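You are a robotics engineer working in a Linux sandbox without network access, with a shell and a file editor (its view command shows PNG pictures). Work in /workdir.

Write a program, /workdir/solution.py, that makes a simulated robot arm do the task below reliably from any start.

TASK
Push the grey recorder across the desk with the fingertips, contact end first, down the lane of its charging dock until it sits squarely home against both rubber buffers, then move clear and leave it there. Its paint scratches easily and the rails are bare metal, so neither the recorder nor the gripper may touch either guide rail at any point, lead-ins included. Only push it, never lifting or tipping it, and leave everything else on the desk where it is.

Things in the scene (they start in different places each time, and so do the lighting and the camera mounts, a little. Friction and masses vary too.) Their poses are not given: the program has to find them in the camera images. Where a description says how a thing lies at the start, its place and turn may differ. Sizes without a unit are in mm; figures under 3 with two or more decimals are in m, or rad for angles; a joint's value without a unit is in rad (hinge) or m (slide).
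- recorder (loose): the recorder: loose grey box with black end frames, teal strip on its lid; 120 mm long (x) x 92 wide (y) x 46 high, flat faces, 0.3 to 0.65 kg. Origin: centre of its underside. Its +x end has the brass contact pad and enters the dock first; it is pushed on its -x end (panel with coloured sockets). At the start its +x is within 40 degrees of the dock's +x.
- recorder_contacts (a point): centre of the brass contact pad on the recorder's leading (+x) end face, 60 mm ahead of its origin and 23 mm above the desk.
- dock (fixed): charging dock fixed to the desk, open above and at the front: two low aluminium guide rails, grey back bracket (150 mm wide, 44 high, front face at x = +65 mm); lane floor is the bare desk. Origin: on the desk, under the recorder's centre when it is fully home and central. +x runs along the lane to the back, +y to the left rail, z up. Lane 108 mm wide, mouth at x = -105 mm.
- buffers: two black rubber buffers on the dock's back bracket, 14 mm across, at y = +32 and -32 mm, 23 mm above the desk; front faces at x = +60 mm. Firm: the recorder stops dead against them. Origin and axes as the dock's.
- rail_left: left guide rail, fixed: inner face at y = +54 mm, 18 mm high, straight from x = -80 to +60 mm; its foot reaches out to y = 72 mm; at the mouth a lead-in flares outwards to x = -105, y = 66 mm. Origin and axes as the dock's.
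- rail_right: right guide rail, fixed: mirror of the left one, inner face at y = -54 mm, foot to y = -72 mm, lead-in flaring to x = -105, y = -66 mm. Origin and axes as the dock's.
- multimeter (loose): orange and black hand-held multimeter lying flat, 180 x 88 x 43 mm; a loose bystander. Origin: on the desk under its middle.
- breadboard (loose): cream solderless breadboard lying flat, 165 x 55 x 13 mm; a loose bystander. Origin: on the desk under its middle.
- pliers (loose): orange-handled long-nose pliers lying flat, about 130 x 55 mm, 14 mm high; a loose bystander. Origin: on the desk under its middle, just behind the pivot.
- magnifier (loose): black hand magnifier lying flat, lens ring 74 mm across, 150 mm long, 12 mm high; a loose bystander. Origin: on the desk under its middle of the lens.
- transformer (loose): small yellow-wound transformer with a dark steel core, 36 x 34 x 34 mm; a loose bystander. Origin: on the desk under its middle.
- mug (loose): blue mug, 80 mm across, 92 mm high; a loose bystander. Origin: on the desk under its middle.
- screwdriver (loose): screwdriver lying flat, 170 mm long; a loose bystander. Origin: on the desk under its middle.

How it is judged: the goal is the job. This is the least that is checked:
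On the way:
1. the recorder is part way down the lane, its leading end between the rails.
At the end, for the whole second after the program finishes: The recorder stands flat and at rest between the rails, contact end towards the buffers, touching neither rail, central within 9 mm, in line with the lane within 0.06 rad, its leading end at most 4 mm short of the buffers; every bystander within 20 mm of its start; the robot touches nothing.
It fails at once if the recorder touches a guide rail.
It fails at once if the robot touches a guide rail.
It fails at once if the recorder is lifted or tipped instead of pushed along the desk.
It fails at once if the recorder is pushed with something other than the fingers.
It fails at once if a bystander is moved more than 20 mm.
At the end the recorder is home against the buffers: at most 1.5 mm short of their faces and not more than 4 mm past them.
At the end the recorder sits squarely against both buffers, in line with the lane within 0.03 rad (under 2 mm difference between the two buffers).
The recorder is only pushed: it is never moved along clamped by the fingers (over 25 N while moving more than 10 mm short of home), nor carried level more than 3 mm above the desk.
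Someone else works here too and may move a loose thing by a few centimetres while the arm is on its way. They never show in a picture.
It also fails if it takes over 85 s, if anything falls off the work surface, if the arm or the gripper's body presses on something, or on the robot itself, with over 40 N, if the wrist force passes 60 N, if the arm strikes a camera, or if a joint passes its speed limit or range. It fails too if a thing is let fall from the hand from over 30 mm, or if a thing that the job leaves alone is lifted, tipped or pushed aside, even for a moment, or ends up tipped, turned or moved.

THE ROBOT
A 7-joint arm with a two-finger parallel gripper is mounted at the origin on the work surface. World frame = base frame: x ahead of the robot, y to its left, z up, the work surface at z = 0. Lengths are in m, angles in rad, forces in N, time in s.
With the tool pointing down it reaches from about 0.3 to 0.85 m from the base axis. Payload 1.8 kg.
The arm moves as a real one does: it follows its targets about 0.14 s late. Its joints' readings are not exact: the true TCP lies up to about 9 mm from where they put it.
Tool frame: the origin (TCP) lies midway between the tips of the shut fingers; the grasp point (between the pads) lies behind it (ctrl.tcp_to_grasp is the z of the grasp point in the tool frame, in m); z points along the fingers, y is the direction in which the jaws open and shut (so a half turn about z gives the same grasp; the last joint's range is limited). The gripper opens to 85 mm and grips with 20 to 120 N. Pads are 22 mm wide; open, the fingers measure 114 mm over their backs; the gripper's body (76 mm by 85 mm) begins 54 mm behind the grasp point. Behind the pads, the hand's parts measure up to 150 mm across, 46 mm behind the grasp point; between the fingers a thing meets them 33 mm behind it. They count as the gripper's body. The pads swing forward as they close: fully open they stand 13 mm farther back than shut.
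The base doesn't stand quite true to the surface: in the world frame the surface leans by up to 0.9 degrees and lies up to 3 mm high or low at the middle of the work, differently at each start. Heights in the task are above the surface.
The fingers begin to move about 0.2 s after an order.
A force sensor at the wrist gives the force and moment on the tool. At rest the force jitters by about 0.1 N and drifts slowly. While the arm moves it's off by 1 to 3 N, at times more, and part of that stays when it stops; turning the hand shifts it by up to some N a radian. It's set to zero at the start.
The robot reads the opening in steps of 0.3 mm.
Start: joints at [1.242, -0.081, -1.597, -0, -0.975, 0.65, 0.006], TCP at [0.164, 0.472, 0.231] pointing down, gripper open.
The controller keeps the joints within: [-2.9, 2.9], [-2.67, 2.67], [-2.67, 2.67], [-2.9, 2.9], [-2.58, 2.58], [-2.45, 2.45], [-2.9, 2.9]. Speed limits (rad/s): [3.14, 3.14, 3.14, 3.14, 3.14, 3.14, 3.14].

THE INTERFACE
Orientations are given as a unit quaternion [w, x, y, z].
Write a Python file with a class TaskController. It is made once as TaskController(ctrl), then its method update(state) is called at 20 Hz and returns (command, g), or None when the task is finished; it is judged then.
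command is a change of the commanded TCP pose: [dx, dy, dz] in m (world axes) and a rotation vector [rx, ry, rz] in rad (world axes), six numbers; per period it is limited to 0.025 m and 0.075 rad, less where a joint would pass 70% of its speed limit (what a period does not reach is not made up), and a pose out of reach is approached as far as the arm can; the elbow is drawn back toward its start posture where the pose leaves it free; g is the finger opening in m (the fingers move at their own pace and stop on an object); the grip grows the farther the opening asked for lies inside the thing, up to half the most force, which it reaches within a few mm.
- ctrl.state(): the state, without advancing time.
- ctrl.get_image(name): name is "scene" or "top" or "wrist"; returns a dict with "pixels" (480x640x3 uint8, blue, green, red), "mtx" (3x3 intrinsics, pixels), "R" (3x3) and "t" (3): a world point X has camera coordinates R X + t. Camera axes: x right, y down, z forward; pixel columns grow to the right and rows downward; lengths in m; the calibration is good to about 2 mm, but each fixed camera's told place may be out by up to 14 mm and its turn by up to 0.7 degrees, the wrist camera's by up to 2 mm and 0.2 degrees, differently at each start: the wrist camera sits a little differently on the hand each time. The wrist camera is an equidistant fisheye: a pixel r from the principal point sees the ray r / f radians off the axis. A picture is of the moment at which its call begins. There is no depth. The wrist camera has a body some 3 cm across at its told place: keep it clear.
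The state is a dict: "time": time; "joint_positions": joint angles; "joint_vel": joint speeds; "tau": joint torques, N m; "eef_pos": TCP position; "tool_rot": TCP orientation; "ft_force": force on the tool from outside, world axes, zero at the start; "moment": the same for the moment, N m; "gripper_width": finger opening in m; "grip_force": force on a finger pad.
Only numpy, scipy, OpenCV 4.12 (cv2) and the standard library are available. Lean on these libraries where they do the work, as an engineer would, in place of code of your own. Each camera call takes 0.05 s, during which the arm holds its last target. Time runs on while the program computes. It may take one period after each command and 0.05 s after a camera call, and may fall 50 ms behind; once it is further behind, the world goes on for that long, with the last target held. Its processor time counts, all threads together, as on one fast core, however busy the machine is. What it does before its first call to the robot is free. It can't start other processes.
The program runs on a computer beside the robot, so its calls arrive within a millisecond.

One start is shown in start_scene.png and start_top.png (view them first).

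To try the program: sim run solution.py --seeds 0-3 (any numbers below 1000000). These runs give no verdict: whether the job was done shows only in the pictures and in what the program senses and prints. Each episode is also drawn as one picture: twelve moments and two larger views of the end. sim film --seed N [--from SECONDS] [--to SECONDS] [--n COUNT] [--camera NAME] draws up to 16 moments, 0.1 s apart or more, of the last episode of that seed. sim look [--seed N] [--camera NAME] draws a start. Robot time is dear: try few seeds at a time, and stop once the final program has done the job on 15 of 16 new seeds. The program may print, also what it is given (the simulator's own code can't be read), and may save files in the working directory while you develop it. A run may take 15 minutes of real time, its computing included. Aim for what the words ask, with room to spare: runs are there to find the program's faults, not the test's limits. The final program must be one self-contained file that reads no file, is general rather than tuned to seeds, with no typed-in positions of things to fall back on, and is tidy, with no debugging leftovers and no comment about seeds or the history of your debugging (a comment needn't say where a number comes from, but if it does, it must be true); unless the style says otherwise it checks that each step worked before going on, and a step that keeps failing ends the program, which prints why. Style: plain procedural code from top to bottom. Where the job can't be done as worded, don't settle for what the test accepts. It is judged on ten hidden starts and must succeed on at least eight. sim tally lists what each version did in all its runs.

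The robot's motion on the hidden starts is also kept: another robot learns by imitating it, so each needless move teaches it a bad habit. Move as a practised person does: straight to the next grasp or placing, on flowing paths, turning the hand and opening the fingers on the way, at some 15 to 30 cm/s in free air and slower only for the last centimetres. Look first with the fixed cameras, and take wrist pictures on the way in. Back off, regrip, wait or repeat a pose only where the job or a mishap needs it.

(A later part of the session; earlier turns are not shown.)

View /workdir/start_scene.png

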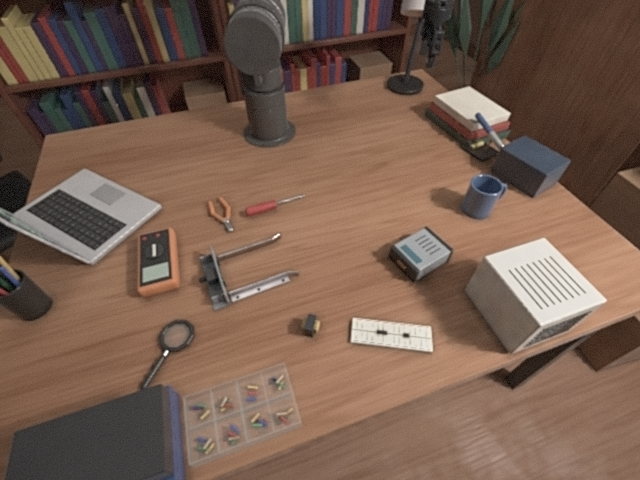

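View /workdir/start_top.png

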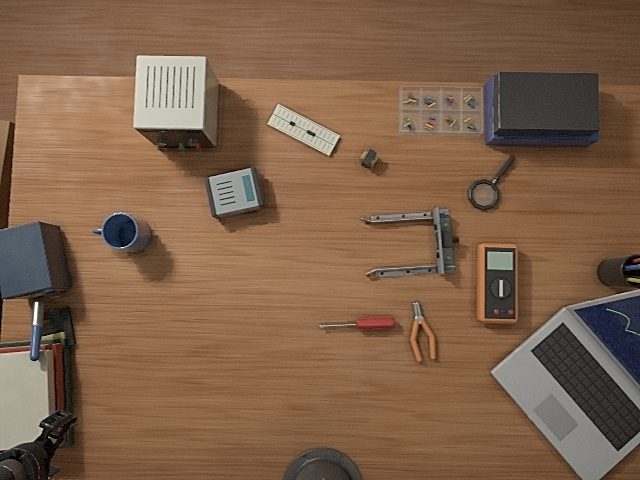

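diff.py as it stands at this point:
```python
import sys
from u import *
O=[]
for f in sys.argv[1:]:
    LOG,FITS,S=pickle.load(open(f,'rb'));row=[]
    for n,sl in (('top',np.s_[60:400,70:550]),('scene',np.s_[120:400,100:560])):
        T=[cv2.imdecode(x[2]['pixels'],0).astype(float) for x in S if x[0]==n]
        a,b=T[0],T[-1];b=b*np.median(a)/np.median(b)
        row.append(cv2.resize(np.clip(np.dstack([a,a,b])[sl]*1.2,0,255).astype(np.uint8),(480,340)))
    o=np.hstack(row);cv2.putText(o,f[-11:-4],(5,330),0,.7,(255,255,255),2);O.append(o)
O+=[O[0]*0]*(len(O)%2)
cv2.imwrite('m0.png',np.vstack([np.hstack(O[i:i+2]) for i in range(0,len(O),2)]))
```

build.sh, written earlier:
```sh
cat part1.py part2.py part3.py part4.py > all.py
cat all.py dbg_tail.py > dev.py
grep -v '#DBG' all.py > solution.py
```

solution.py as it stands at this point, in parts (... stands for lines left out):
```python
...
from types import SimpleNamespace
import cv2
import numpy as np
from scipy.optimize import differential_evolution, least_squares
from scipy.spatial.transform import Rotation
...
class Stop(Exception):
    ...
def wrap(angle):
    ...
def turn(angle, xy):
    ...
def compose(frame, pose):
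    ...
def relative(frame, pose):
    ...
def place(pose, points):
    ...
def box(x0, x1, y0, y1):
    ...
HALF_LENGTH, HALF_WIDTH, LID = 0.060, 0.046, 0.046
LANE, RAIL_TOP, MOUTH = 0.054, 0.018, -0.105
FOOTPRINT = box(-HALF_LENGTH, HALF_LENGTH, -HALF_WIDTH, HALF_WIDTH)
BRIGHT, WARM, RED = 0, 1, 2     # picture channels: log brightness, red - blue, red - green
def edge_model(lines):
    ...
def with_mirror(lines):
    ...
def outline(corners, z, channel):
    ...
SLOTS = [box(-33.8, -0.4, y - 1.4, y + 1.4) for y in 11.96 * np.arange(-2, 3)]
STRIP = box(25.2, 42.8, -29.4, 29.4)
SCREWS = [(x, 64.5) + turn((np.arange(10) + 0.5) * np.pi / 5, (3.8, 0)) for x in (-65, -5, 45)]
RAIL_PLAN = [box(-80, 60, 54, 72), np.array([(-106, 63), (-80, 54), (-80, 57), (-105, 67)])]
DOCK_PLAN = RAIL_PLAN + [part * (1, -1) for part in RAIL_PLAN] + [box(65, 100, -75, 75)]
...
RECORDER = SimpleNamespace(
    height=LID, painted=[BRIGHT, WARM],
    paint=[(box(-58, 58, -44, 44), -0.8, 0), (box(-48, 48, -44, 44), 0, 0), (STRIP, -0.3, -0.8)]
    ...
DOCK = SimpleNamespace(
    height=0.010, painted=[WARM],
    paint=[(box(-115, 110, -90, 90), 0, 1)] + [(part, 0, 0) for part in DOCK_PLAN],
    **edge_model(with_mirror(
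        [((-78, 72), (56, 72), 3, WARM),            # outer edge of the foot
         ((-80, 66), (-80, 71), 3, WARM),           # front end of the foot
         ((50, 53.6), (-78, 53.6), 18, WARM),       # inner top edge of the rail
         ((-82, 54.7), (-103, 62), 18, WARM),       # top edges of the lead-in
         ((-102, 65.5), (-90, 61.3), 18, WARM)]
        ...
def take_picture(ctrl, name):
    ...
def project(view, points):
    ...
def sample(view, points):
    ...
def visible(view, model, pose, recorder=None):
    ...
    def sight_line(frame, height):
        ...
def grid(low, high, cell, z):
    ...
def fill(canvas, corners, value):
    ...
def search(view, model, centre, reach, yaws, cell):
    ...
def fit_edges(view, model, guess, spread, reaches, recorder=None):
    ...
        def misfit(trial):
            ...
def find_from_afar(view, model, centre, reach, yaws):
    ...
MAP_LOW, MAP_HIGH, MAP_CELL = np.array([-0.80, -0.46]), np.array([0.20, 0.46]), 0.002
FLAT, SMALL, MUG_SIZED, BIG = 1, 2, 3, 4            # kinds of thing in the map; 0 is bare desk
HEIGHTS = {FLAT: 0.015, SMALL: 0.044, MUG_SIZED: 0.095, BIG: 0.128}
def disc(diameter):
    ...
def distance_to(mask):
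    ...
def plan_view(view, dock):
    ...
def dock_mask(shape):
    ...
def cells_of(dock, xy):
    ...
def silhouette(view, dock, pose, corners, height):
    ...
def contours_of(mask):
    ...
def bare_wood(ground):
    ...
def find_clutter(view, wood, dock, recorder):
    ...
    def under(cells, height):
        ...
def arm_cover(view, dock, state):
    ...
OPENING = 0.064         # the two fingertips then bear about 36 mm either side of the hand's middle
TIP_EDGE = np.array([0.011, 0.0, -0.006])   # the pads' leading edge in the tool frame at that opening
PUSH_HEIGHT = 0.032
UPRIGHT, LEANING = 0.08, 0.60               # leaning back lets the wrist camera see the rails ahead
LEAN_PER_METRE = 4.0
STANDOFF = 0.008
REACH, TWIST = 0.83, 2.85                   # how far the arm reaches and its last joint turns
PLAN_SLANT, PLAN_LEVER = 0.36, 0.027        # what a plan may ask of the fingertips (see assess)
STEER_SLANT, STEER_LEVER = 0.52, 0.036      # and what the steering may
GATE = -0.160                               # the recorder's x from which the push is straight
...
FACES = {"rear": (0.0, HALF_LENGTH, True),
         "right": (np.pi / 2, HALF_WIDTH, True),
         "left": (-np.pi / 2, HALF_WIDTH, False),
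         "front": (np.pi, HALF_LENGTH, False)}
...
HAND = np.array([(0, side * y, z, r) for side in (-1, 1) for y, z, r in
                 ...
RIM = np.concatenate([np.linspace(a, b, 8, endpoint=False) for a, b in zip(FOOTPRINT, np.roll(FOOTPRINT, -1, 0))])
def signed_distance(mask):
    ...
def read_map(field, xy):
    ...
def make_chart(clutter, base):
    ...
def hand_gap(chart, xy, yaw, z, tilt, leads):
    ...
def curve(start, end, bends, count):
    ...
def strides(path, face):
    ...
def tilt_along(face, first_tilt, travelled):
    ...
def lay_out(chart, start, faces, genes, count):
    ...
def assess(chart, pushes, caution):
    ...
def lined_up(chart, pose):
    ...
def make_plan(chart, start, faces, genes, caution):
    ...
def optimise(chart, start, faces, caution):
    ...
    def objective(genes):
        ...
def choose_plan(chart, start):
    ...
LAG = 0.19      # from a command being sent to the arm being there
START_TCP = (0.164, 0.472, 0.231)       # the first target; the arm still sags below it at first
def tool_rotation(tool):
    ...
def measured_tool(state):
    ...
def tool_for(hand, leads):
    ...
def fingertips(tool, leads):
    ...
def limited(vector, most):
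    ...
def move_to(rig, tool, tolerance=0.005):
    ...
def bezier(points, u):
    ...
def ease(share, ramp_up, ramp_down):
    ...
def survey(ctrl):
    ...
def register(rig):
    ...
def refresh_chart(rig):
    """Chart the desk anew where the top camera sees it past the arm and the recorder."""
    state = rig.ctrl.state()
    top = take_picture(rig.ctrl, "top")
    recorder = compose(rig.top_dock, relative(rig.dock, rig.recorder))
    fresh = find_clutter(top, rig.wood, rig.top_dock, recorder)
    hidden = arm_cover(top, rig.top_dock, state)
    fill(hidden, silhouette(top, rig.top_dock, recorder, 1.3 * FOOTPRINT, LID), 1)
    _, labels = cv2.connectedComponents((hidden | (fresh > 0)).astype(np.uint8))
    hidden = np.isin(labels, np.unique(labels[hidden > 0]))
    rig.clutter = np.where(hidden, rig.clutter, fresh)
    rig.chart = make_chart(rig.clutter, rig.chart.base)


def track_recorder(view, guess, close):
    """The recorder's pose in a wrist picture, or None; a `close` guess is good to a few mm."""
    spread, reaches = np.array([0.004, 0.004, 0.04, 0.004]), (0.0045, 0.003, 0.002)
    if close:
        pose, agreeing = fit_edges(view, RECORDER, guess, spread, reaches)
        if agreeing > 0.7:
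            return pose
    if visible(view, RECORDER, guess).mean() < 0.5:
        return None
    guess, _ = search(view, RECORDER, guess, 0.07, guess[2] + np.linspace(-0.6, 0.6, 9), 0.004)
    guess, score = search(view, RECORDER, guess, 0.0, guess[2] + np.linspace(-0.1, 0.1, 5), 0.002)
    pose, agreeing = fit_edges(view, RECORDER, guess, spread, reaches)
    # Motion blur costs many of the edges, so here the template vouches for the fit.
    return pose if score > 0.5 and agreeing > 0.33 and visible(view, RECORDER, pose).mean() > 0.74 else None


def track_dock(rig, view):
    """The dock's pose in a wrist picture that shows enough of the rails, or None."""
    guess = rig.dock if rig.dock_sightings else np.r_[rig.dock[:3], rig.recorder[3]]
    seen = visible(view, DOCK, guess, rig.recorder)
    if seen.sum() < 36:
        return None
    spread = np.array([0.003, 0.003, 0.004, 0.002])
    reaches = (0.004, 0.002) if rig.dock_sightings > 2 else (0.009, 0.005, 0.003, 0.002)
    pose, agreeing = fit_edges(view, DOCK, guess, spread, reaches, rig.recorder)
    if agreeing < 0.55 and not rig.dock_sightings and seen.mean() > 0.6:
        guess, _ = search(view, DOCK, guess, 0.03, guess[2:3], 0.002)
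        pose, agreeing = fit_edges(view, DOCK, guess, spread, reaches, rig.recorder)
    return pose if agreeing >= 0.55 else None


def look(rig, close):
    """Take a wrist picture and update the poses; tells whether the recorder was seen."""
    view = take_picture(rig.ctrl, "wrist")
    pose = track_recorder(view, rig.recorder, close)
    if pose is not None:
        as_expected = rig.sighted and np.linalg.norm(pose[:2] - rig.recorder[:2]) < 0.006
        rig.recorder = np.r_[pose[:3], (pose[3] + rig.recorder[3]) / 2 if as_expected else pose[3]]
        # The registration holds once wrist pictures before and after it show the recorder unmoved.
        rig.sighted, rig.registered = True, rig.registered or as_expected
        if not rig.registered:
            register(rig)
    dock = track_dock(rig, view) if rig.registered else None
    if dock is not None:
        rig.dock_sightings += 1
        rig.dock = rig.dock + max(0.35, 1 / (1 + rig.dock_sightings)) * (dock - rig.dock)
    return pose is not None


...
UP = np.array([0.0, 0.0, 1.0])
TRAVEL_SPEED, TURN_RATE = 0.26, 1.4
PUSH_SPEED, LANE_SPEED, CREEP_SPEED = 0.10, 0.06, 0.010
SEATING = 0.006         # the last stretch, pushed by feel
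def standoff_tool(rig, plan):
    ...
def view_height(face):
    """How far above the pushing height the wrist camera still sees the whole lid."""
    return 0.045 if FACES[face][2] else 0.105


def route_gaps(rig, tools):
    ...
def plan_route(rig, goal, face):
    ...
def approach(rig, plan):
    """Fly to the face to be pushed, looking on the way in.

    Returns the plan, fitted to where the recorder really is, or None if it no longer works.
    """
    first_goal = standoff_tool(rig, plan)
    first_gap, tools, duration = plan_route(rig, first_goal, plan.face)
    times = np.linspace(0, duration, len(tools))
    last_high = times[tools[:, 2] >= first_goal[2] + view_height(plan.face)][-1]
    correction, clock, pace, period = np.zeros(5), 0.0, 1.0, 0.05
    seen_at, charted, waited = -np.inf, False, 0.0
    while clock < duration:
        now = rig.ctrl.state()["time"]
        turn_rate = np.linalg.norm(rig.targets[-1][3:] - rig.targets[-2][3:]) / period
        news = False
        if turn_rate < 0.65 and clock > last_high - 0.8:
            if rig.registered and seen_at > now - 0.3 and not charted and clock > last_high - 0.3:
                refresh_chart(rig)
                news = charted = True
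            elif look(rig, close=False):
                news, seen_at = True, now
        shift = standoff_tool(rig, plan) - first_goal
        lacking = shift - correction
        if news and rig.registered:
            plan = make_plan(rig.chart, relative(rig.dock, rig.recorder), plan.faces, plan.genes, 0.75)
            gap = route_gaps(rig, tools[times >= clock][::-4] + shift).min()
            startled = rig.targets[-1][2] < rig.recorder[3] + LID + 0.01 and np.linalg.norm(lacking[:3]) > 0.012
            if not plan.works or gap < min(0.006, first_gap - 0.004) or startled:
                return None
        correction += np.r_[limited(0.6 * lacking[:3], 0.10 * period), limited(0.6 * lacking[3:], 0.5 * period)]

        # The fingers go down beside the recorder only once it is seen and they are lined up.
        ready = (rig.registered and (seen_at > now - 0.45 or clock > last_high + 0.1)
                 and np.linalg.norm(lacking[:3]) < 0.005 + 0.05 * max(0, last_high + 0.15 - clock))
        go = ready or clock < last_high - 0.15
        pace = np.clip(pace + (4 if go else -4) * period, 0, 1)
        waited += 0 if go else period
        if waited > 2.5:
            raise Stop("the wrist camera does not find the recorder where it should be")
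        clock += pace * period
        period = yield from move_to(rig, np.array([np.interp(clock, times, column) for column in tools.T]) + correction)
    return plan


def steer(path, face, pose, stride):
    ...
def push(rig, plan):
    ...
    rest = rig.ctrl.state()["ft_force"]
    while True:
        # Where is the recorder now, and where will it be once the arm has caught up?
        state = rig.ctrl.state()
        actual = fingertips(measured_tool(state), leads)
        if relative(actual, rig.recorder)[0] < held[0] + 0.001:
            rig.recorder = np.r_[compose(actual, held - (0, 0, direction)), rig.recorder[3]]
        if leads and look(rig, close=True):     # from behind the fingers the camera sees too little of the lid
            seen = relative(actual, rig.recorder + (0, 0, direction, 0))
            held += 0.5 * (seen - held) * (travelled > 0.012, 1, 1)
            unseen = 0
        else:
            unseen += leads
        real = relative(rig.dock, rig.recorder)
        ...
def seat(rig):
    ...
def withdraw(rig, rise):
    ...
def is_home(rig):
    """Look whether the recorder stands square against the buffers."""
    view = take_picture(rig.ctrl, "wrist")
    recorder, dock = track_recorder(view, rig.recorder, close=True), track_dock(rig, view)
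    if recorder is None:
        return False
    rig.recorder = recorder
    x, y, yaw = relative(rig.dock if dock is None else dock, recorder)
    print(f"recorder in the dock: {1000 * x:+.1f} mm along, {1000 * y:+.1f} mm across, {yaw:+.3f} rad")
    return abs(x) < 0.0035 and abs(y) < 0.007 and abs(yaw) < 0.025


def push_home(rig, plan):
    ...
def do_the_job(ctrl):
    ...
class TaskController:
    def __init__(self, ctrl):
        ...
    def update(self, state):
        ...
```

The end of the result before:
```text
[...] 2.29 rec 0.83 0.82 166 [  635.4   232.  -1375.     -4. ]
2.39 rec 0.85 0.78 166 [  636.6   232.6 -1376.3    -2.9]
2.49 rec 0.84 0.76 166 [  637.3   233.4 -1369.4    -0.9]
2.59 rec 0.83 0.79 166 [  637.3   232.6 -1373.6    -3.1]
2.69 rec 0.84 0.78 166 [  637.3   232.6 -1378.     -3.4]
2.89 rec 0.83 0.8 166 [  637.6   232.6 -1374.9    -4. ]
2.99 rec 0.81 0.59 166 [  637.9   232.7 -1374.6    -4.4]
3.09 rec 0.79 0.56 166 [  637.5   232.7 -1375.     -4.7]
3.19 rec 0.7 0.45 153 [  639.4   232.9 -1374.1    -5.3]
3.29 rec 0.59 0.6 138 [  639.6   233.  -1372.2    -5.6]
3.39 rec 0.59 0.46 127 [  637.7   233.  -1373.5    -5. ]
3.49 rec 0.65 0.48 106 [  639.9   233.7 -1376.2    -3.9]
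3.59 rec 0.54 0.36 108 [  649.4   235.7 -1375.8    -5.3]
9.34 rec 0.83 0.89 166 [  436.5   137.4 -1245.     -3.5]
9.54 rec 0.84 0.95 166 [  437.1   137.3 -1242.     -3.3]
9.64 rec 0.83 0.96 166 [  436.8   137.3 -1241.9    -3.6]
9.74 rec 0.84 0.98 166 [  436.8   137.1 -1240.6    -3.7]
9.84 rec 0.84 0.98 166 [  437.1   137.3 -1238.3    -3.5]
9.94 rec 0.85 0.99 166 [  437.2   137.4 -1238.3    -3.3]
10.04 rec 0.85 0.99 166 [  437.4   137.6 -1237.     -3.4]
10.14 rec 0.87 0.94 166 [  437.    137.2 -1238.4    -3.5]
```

```bash
cd /workdir; python3 - <<'E'
def rep(s,a,b):
    assert a in s,a
    return s.replace(a,b)
s=open('part4.py').read()
a=s.index('def track_recorder');b=s.index('def track_dock')
s=s[:a]+'''def track_recorder(view, guess):
    """The recorder's pose in a wrist picture, or None; it is searched for if not at `guess`."""
    if visible(view, RECORDER, guess).mean() < 0.5:
        return None
    score = 0.0
    for searching in (False, True):
        if searching:
            guess, _ = search(view, RECORDER, guess, 0.07, guess[2] + np.linspace(-0.6, 0.6, 9), 0.004)
            guess, score = search(view, RECORDER, guess, 0.0, guess[2] + np.linspace(-0.1, 0.1, 5), 0.002)
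        pose, agreeing = fit_edges(view, RECORDER, guess, np.array([0.004, 0.004, 0.04, 0.004]), (0.0045, 0.003, 0.002))
        in_view = visible(view, RECORDER, pose).mean()
        FITS.append((view.time, "rec", round(score, 2), round(agreeing, 2), round(in_view, 2), pose))  #DBG
        # The edges alone must agree better than they can one slot off. Motion blur costs many
        # of them, and then the template has to vouch for the fit.
        if (agreeing > 0.8 and in_view > 0.5) or (score > 0.5 and agreeing > 0.33 and in_view > 0.74):
            return pose
    return None


'''+s[b:]
s=rep(s,"def look(rig, close):","def look(rig):")
s=rep(s,"rig.recorder, close)","rig.recorder)")
s=rep(s,"look(rig, close=False)","look(rig)")
s=rep(s,"look(rig, close=True): ","look(rig): ")
s=rep(s,"rig.recorder, close=True)","rig.recorder)")
s=rep(s,'''        lacking = shift - correction
''','''        blind = not rig.registered or (seen_at < now - waited - 0.45 and clock < last_high + 0.1)
        lacking = shift - correction
        if blind and waited > 0.5:      # climb for a better view
            lacking[2] += 0.09
''')
s=rep(s,'''        ready = (rig.registered and (seen_at > now - 0.45 or clock > last_high + 0.1)
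                 and np.linalg.norm(lacking[:3]) < 0.005 + 0.05 * max(0, last_high + 0.15 - clock))
        go = ready or clock < last_high - 0.15
''','''        on_course = np.linalg.norm(lacking[:3]) < 0.005 + 0.05 * max(0, last_high + 0.15 - clock)
        go = (on_course and not blind) or clock < last_high - 0.15
''')
s=rep(s,"if waited > 2.5:","if waited > 4:")
s=rep(s,"sees the whole lid.","sees most of the lid.")
open('part4.py','w').write(s)
E
sh build.sh; awk 'length>120' solution.py; sim run dev.py --seeds 1008 | grep -v afar;python3 an.py - f | grep rec | head -16; sim run dev.py --seeds 36 | grep -v afar; python3 diff.py $(ls -t data/run_* | head -2)
```

View /workdir/m0.png

```text
seed 1008: ran (18.37 s, 0.42 s of it while the program computed)
  peaks (forces smoothed over 0.04 s; joint_speed as a share of its limit): {'wrist_N': 14.91, 'joint_speed': 0.52}; upsets: ['recorder was moved 19 mm at 2.5 s']
  printed:
    0.29 ('rear',) [-0.2395  0.0558 -0.4383] -> [-0.16  0.    0.  ] tilt 0.60
    route [0.067] 3.87
    register top [ 0.0071  0.0173 -0.0093] offset [-0.0201 -0.0043  0.0035  0.0001]
    plan broke False 0.07618547012980459 False [-0.2258  0.0684 -0.4442]
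    3.52 ('left', 'rear') [-0.2258  0.0684 -0.4442] -> [-0.2414  0.0314 -0.4192] tilt 0.08
    route [0.065] 2.87
    pushing on the left face
    6.47 push [-0.2249  0.0706 -0.4402] [ 0.5411  0.0847 -1.7646 -0.0015]
    held [46.   0.1  0. ] [46.   0.1  0. ] j7 2.38
    rail gap 49.1
    7.52 pushed None [-0.2404  0.0342 -0.4168] 7
    7.67 ('rear',) [-0.2404  0.0342 -0.4168] -> [-0.16  0.    0.  ] tilt 0.59
    route [0.069] 3.25
    pushing on the rear face
    11.02 push [-0.2363  0.0364 -0.4128] [ 0.5052  0.0875 -1.7372 -0.001 ]
    held [57.2 -1.  -1. ] [60.   4.  12.1] j7 2.44
    rail gap 6.4
    15.27 pushed None [-0.0049  0.     -0.0002] 40
    dock error [-0.0007 -0.0034 -0.0043] rec [ 0.5264 -0.1522 -1.3299 -0.0031]
    recorder in the dock: -0.9 mm along, +0.3 mm across, -0.000 rad
    done: the recorder is home, and kept 6 mm from the rails
    data/run_2177990.pkl
seed 1008 drawn, picture: /workdir/pics/film_35_1008.png
1 run
3.09 rec 0.0 0.08 1.0 [  544.2    97.8 -1768.3    -1.4]
3.09 rec 0.87 0.91 1.0 [  541.1    82.8 -1768.9     0.1]
3.24 rec 0.0 0.82 1.0 [  541.1    82.8 -1769.1    -0.1]
4.97 rec 0.0 1.0 0.79 [  540.4    84.  -1769.2    -1.9]
5.37 rec 0.0 0.98 0.73 [  540.9    84.4 -1769.5    -1.4]
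5.47 rec 0.0 0.88 0.66 [  541.2    84.6 -1763.9    -1.3]
5.57 rec 0.0 0.87 0.66 [  541.2    84.6 -1764.1    -1.4]
5.67 rec 0.0 0.84 0.51 [  541.1    84.7 -1764.6    -1.6]
9.82 rec 0.0 0.92 1.0 [  505.1    87.3 -1737.1    -1.3]
10.02 rec 0.0 0.95 1.0 [  505.1    87.3 -1737.2    -1.1]
10.12 rec 0.0 0.88 1.0 [  505.2    87.3 -1736.6    -0.9]
10.22 rec 0.0 0.88 1.0 [  505.2    87.4 -1737.     -0.8]
10.32 rec 0.0 0.88 1.0 [  505.2    87.4 -1737.     -0.9]
10.42 rec 0.0 0.88 1.0 [  505.2    87.5 -1737.2    -0.8]
10.52 rec 0.0 0.85 1.0 [  505.2    87.5 -1736.4    -0.8]
10.62 rec 0.0 0.92 1.0 [  505.2    87.5 -1737.2    -0.8]
seed 36: ran (17.08 s, 0.33 s of it while the program computed)
  peaks (forces smoothed over 0.04 s; joint_speed as a share of its limit): {'wrist_N': 10.14, 'joint_speed': 0.51}
  printed:
    0.43 ('left', 'rear') [-0.2542  0.144   0.1375] -> [-0.2293  0.0005  0.0459] tilt 0.08
    route [0.018] 3.83
    register top [ 0.0001  0.0001 -0.0019] offset [-0.002   0.0028  0.0032 -0.006 ]
    pushing on the left face
    4.33 push [-0.2544  0.147   0.1328] [ 0.6799  0.1554 -1.4875 -0.0068]
    held [46.   0.7  0. ] [46.   0.7  0. ] j7 0.27
    rail gap 64.9
    6.48 pushed None [-0.2303  0.0042  0.0459] 6
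    6.63 ('rear',) [-0.2303  0.0042  0.0459] -> [-0.16  0.    0.  ] tilt 0.60
    route [0.071] 3.26
    pushing on the rear face
    9.98 push [-0.2302  0.0056  0.0535] [ 0.5375  0.1382 -1.5668 -0.0031]
    held [57.9  0.6 -2.3] [60.   1.6  5.8] j7 2.36
    rail gap 7.4
    13.93 pushed None [-0.0054  0.     -0.0008] 36
    dock error [ 0.0002 -0.0016 -0.0016] rec [ 0.5177 -0.0904 -1.6197 -0.0012]
    recorder in the dock: -2.1 mm along, -1.2 mm across, -0.001 rad
    done: the recorder is home, and kept 7 mm from the rails
    data/run_2178381.pkl
seed 36 drawn, picture: /workdir/pics/film_36_36.png
1 run
```

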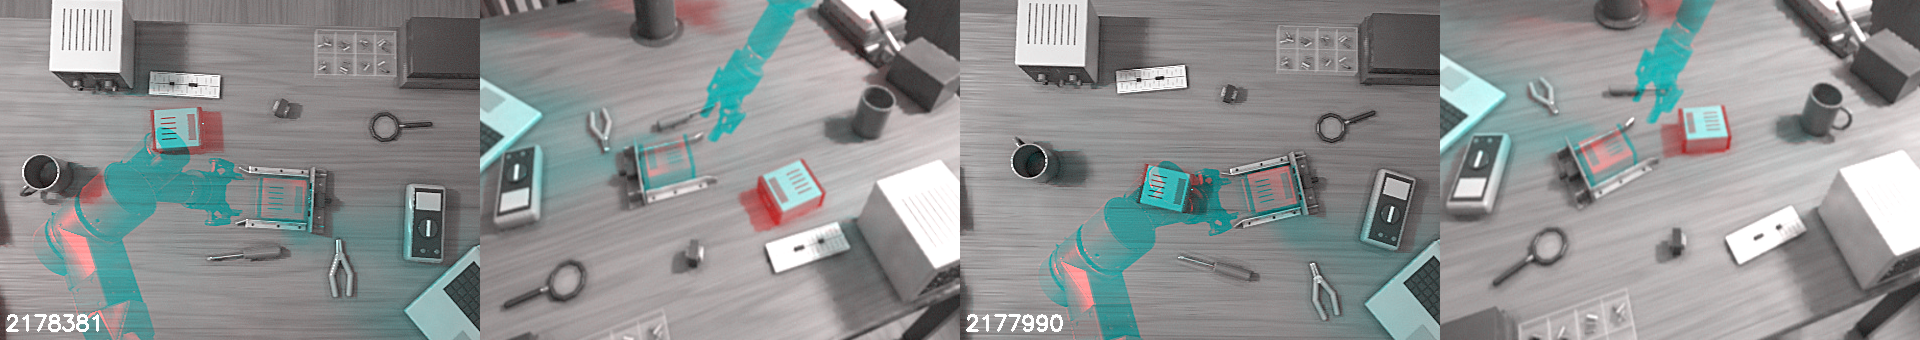

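```bash
cd /workdir; grep -nE "DBG|LOG|FITS|SHOTS|phase|first_dock" solution.py; md5sum solution.py; sim run solution.py --seeds 2000-2007 | grep -vE "drawn|printed"
```

```text
a66f77a5d58c6ad56b9cd0d8e875aed4  solution.py
seed 2000: ran (18.74 s, 0.79 s of it while the program computed)
  peaks (forces smoothed over 0.04 s; joint_speed as a share of its limit): {'wrist_N': 9.27, 'joint_speed': 0.49}; upsets: ['recorder was moved 18 mm at 2.1 s']
    pushing on the right face
    pushing on the left face
    pushing on the rear face
    recorder in the dock: -2.5 mm along, -0.3 mm across, +0.000 rad
    done: the recorder is home, and kept 8 mm from the rails
seed 2001: ran (11.48 s, 0.18 s of it while the program computed)
  peaks (forces smoothed over 0.04 s; joint_speed as a share of its limit): {'wrist_N': 11.83, 'joint_speed': 0.36}
    pushing on the rear face
    recorder in the dock: -1.9 mm along, -0.1 mm across, -0.001 rad
    done: the recorder is home, and kept 7 mm from the rails
seed 2002: ran (11.84 s, 0.19 s of it while the program computed)
  peaks (forces smoothed over 0.04 s; joint_speed as a share of its limit): {'wrist_N': 10.83, 'joint_speed': 0.34}
    pushing on the rear face
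    recorder in the dock: -1.8 mm along, -1.0 mm across, +0.003 rad
    done: the recorder is home, and kept 7 mm from the rails
seed 2003: ran (13.73 s, 0.13 s of it while the program computed)
  peaks (forces smoothed over 0.04 s; joint_speed as a share of its limit): {'wrist_N': 12.53, 'joint_speed': 0.35}
    pushing on the rear face
    recorder in the dock: -1.9 mm along, +0.4 mm across, +0.000 rad
    done: the recorder is home, and kept 7 mm from the rails
seed 2004: ran (18.4 s, 0.4 s of it while the program computed)
  peaks (forces smoothed over 0.04 s; joint_speed as a share of its limit): {'wrist_N': 18.17, 'joint_speed': 0.58}; upsets: ['recorder was moved 35 mm at 2.7 s']
    pushing on the left face
    pushing on the rear face
    recorder in the dock: -1.2 mm along, -0.0 mm across, -0.004 rad
    done: the recorder is home, and kept 6 mm from the rails
seed 2005: ran (10.92 s, 0.07 s of it while the program computed)
  peaks (forces smoothed over 0.04 s; joint_speed as a share of its limit): {'wrist_N': 12.11, 'joint_speed': 0.38}; upsets: ['recorder was moved 27 mm at 2.6 s']
    pushing on the rear face
    recorder in the dock: -0.7 mm along, +0.3 mm across, +0.000 rad
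    done: the recorder is home, and kept 7 mm from the rails
seed 2006: ran (12.62 s, 0.07 s of it while the program computed)
  peaks (forces smoothed over 0.04 s; joint_speed as a share of its limit): {'wrist_N': 11.85, 'joint_speed': 0.35}; upsets: ['recorder was moved 24 mm at 2.5 s']
    pushing on the rear face
    recorder in the dock: -1.6 mm along, +0.0 mm across, +0.002 rad
    done: the recorder is home, and kept 7 mm from the rails
seed 2007: ran (12.65 s, 0.15 s of it while the program computed)
  peaks (forces smoothed over 0.04 s; joint_speed as a share of its limit): {'wrist_N': 14.74, 'joint_speed': 0.35}; upsets: ['recorder was moved 34 mm at 2.7 s']
    pushing on the rear face
    recorder in the dock: -0.9 mm along, +0.3 mm across, +0.000 rad
    done: the recorder is home, and kept 8 mm from the rails
8 run
```

```bash
cd /workdir; sim run solution.py --seeds 2008-2015 | grep -vE "drawn|printed"; sim film --seed 2000 --camera top --n 12; ls pics | grep -E "_20[01]"
```

```text
seed 2008: ran (12.94 s, 0.14 s of it while the program computed)
  peaks (forces smoothed over 0.04 s; joint_speed as a share of its limit): {'wrist_N': 10.38, 'joint_speed': 0.43}
    pushing on the rear face
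    recorder in the dock: -1.7 mm along, -1.0 mm across, -0.003 rad
    done: the recorder is home, and kept 7 mm from the rails
seed 2009: ran (17.3 s, 0.3 s of it while the program computed)
  peaks (forces smoothed over 0.04 s; joint_speed as a share of its limit): {'wrist_N': 13.73, 'joint_speed': 0.5}; upsets: ['recorder was moved 31 mm at 2.5 s']
    pushing on the left face
    pushing on the rear face
    recorder in the dock: -0.9 mm along, -0.4 mm across, +0.001 rad
    done: the recorder is home, and kept 6 mm from the rails
seed 2010: ran (12.95 s, 0.25 s of it while the program computed)
  peaks (forces smoothed over 0.04 s; joint_speed as a share of its limit): {'wrist_N': 9.82, 'joint_speed': 0.33}
    pushing on the rear face
    recorder in the dock: -1.6 mm along, +0.3 mm across, +0.003 rad
    done: the recorder is home, and kept 6 mm from the rails
seed 2011: ran (11.98 s, 0.13 s of it while the program computed)
  peaks (forces smoothed over 0.04 s; joint_speed as a share of its limit): {'wrist_N': 10.06, 'joint_speed': 0.35}; upsets: ['recorder was moved 30 mm at 2.7 s']
    pushing on the rear face
    recorder in the dock: -0.9 mm along, -0.8 mm across, -0.002 rad
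    done: the recorder is home, and kept 6 mm from the rails
seed 2012: ran (12.58 s, 0.13 s of it while the program computed)
  peaks (forces smoothed over 0.04 s; joint_speed as a share of its limit): {'wrist_N': 13.93, 'joint_speed': 0.36}
    pushing on the rear face
    recorder in the dock: -1.9 mm along, +0.2 mm across, -0.002 rad
    done: the recorder is home, and kept 7 mm from the rails
seed 2013: ran (1.47 s, 0.07 s of it while the program computed)
  peaks (forces smoothed over 0.04 s; joint_speed as a share of its limit): {'wrist_N': 0.13, 'joint_speed': 0.0}
    stopped: something lies in the way into the lane, and the recorder cannot pass without moving it
seed 2014: ran (16.83 s, 0.48 s of it while the program computed)
  peaks (forces smoothed over 0.04 s; joint_speed as a share of its limit): {'wrist_N': 11.26, 'joint_speed': 0.5}; upsets: ['recorder was moved 28 mm at 2.5 s']
    pushing on the left face
    pushing on the rear face
    recorder in the dock: -0.6 mm along, -0.6 mm across, +0.002 rad
    done: the recorder is home, and kept 7 mm from the rails
seed 2015: ran (11.65 s, 0.15 s of it while the program computed)
  peaks (forces smoothed over 0.04 s; joint_speed as a share of its limit): {'wrist_N': 14.79, 'joint_speed': 0.37}; upsets: ['recorder was moved 31 mm at 2.3 s']
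    pushing on the rear face
    recorder in the dock: -2.2 mm along, -0.3 mm across, -0.001 rad
    done: the recorder is home, and kept 7 mm from the rails
8 run
picture: /workdir/pics/part_1_2000.png
film_44_2000.png
film_44_2001.png
film_44_2002.png
film_44_2003.png
film_44_2004.png
film_44_2005.png
film_44_2006.png
film_44_2007.png
film_52_2008.png
film_52_2009.png
film_52_2010.png
film_52_2011.png
film_52_2012.png
film_52_2014.png
film_52_2015.png
part_1_2000.png
```

```bash
cd /workdir && md5sum solution.py && sim tally | tail -30 && sim look --seed 2013 --camera top; ls pics | grep -E "film_(44|52)"
```

```bash
cd /workdir && python3 -c "
import cv2
im=cv2.imread('pics/film_44_2000.png');print(im.shape)"
```

```text
a66f77a5d58c6ad56b9cd0d8e875aed4  solution.py
versions 1-1: 1 runs
version 2, probe1.py: 1 runs, on seeds 0; peak wrist force 2 N, highest fall 0 mm, largest shift of a thing to be left alone 0 mm
version 3, dev.py: 1 runs, on seeds 6; peak wrist force 10 N, highest fall 0 mm, largest shift of a thing to be left alone 0 mm
version 4, dev.py: 2 runs, on seeds 19,32; peak wrist force 14 N, highest fall 0 mm, largest shift of a thing to be left alone 0 mm
version 5, dev.py: 1 runs, on seeds 22; peak wrist force 15 N, highest fall 0 mm, largest shift of a thing to be left alone 0 mm
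version 6, dev.py: 4 runs, on seeds 5,14,18,27; peak wrist force 12 N, highest fall 0 mm, largest shift of a thing to be left alone 0 mm
version 7, dev.py: 3 runs, on seeds 142,184,198; peak wrist force 21 N, highest fall 0 mm, largest shift of a thing to be left alone 0 mm
version 8, solution.py: 16 runs, on seeds 1000-1015; peak wrist force 17 N, highest fall 0 mm, largest shift of a thing to be left alone 0 mm
version 9, dev2.py: 1 runs, on seeds 1000; peak wrist force 11 N, highest fall 0 mm, largest shift of a thing to be left alone 0 mm
version 10, dev.py: 2 runs, on seeds 1008,1010; peak wrist force 16 N, highest fall 0 mm, largest shift of a thing to be left alone 0 mm
version 11, dev.py: 2 runs, on seeds 1008,1010; peak wrist force 15 N, highest fall 0 mm, largest shift of a thing to be left alone 0 mm
version 12, dev.py: 2 runs, on seeds 36,1008; peak wrist force 15 N, highest fall 0 mm, largest shift of a thing to be left alone 0 mm
version 13, solution.py as it stands: 16 runs, on seeds 2000-2015; peak wrist force 18 N, highest fall 0 mm, largest shift of a thing to be left alone 0 mm
picture: /workdir/pics/look_143.png
film_44_2000.png
film_44_2001.png
film_44_2002.png
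film_44_2003.png
film_44_2004.png
film_44_2005.png
film_44_2006.png
film_44_2007.png
film_52_2008.png
film_52_2009.png
film_52_2010.png
film_52_2011.png
film_52_2012.png
film_52_2014.png
film_52_2015.png
```

```text
(1125, 1200, 3)
```

View /workdir/pics/look_143.png

View /workdir/pics/film_44_2000.png

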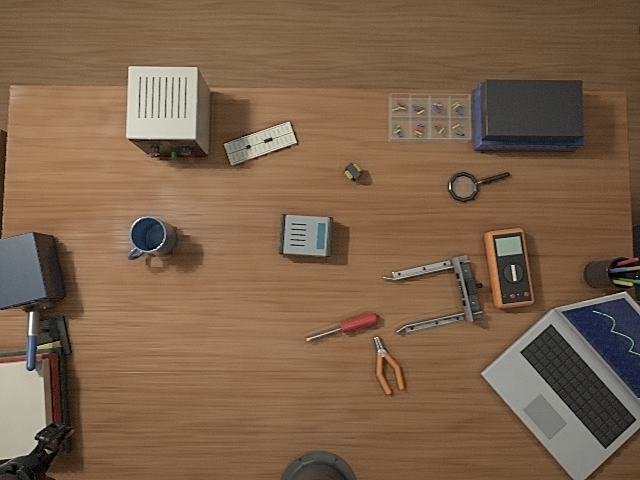

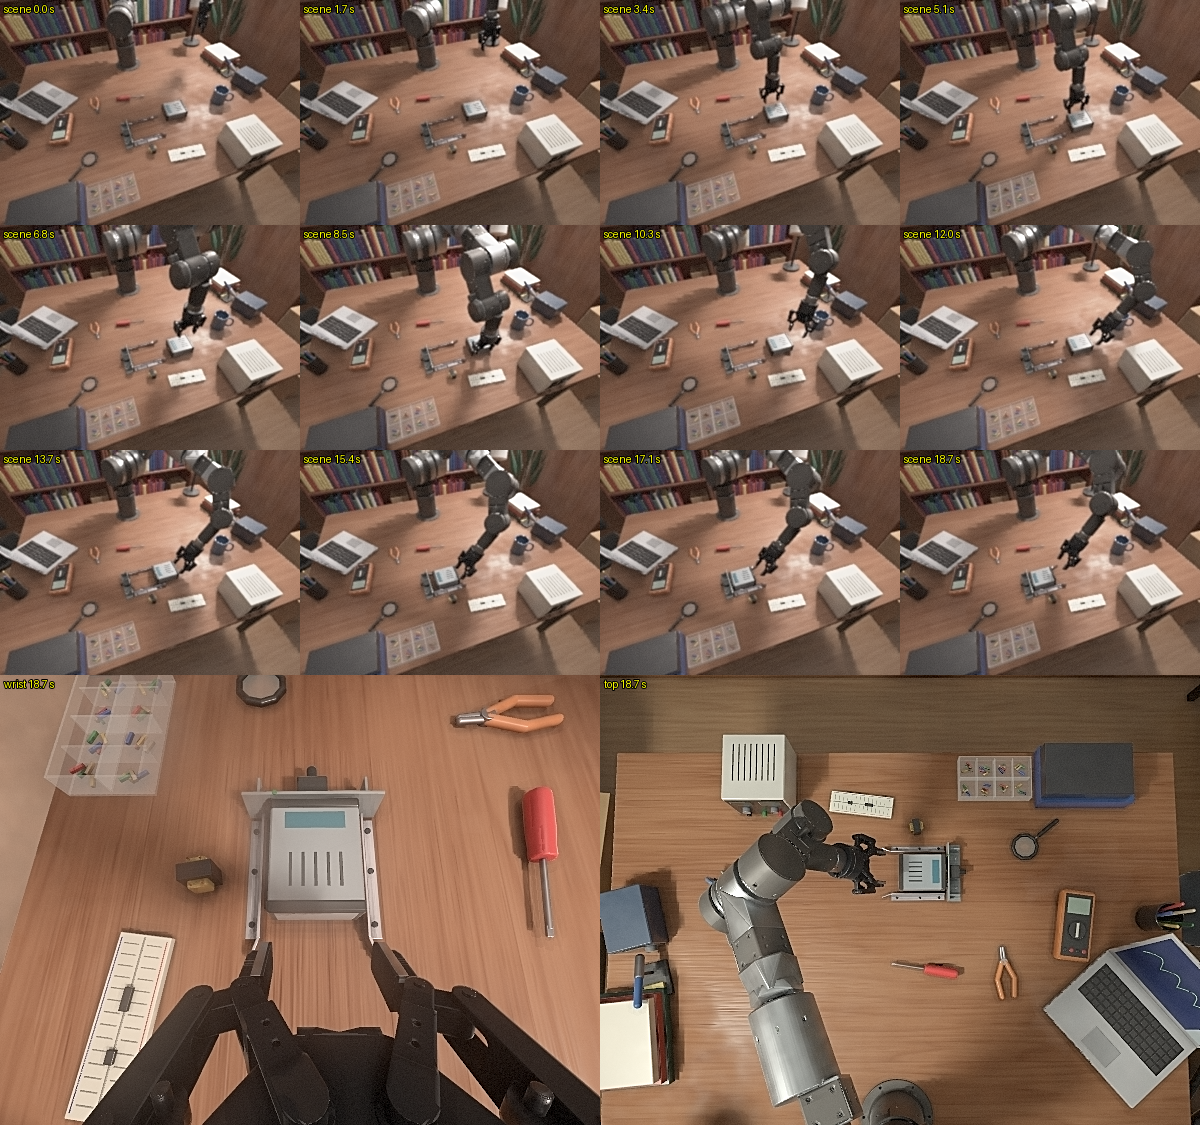

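```bash
cd /workdir && python3 -c "
import cv2,glob,numpy as np
fs=sorted(glob.glob('pics/film_44_*.png')+glob.glob('pics/film_52_*.png'),key=lambda s:s[-8:])
T=[]
for f in fs:
    im=cv2.imread(f)[675:,:600][40:320,170:450].copy()
    im=cv2.resize(im,(350,350),interpolation=cv2.INTER_CUBIC)
    cv2.putText(im,f[-8:-4],(5,20),0,0.7,(0,255,255),2);T.append(im)
T.append(np.zeros_like(T[0]))
cv2.imwrite('ends.png',np.vstack([np.hstack(T[i:i+4]) for i in range(0,16,4)]))"; python3 -m py_compile solution.py; grep -nE "open\(|imwrite|seed|DBG" solution.py
```

View /workdir/ends.png

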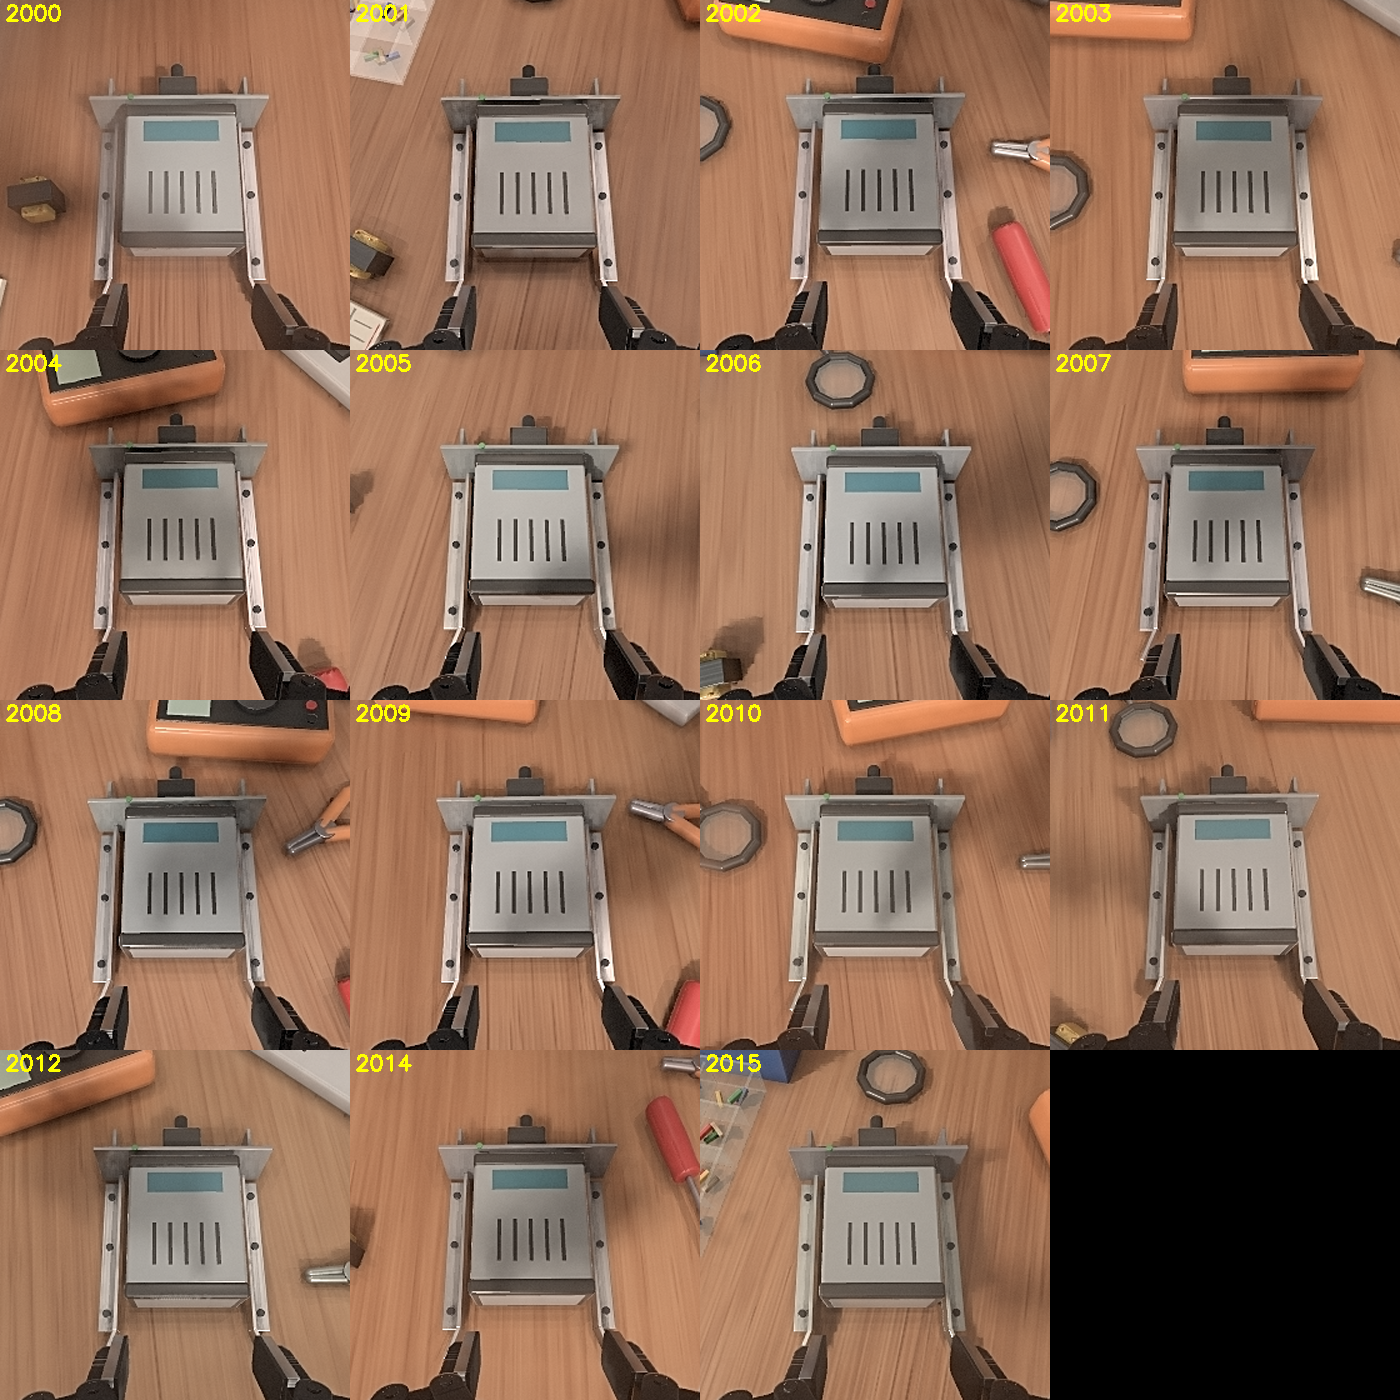

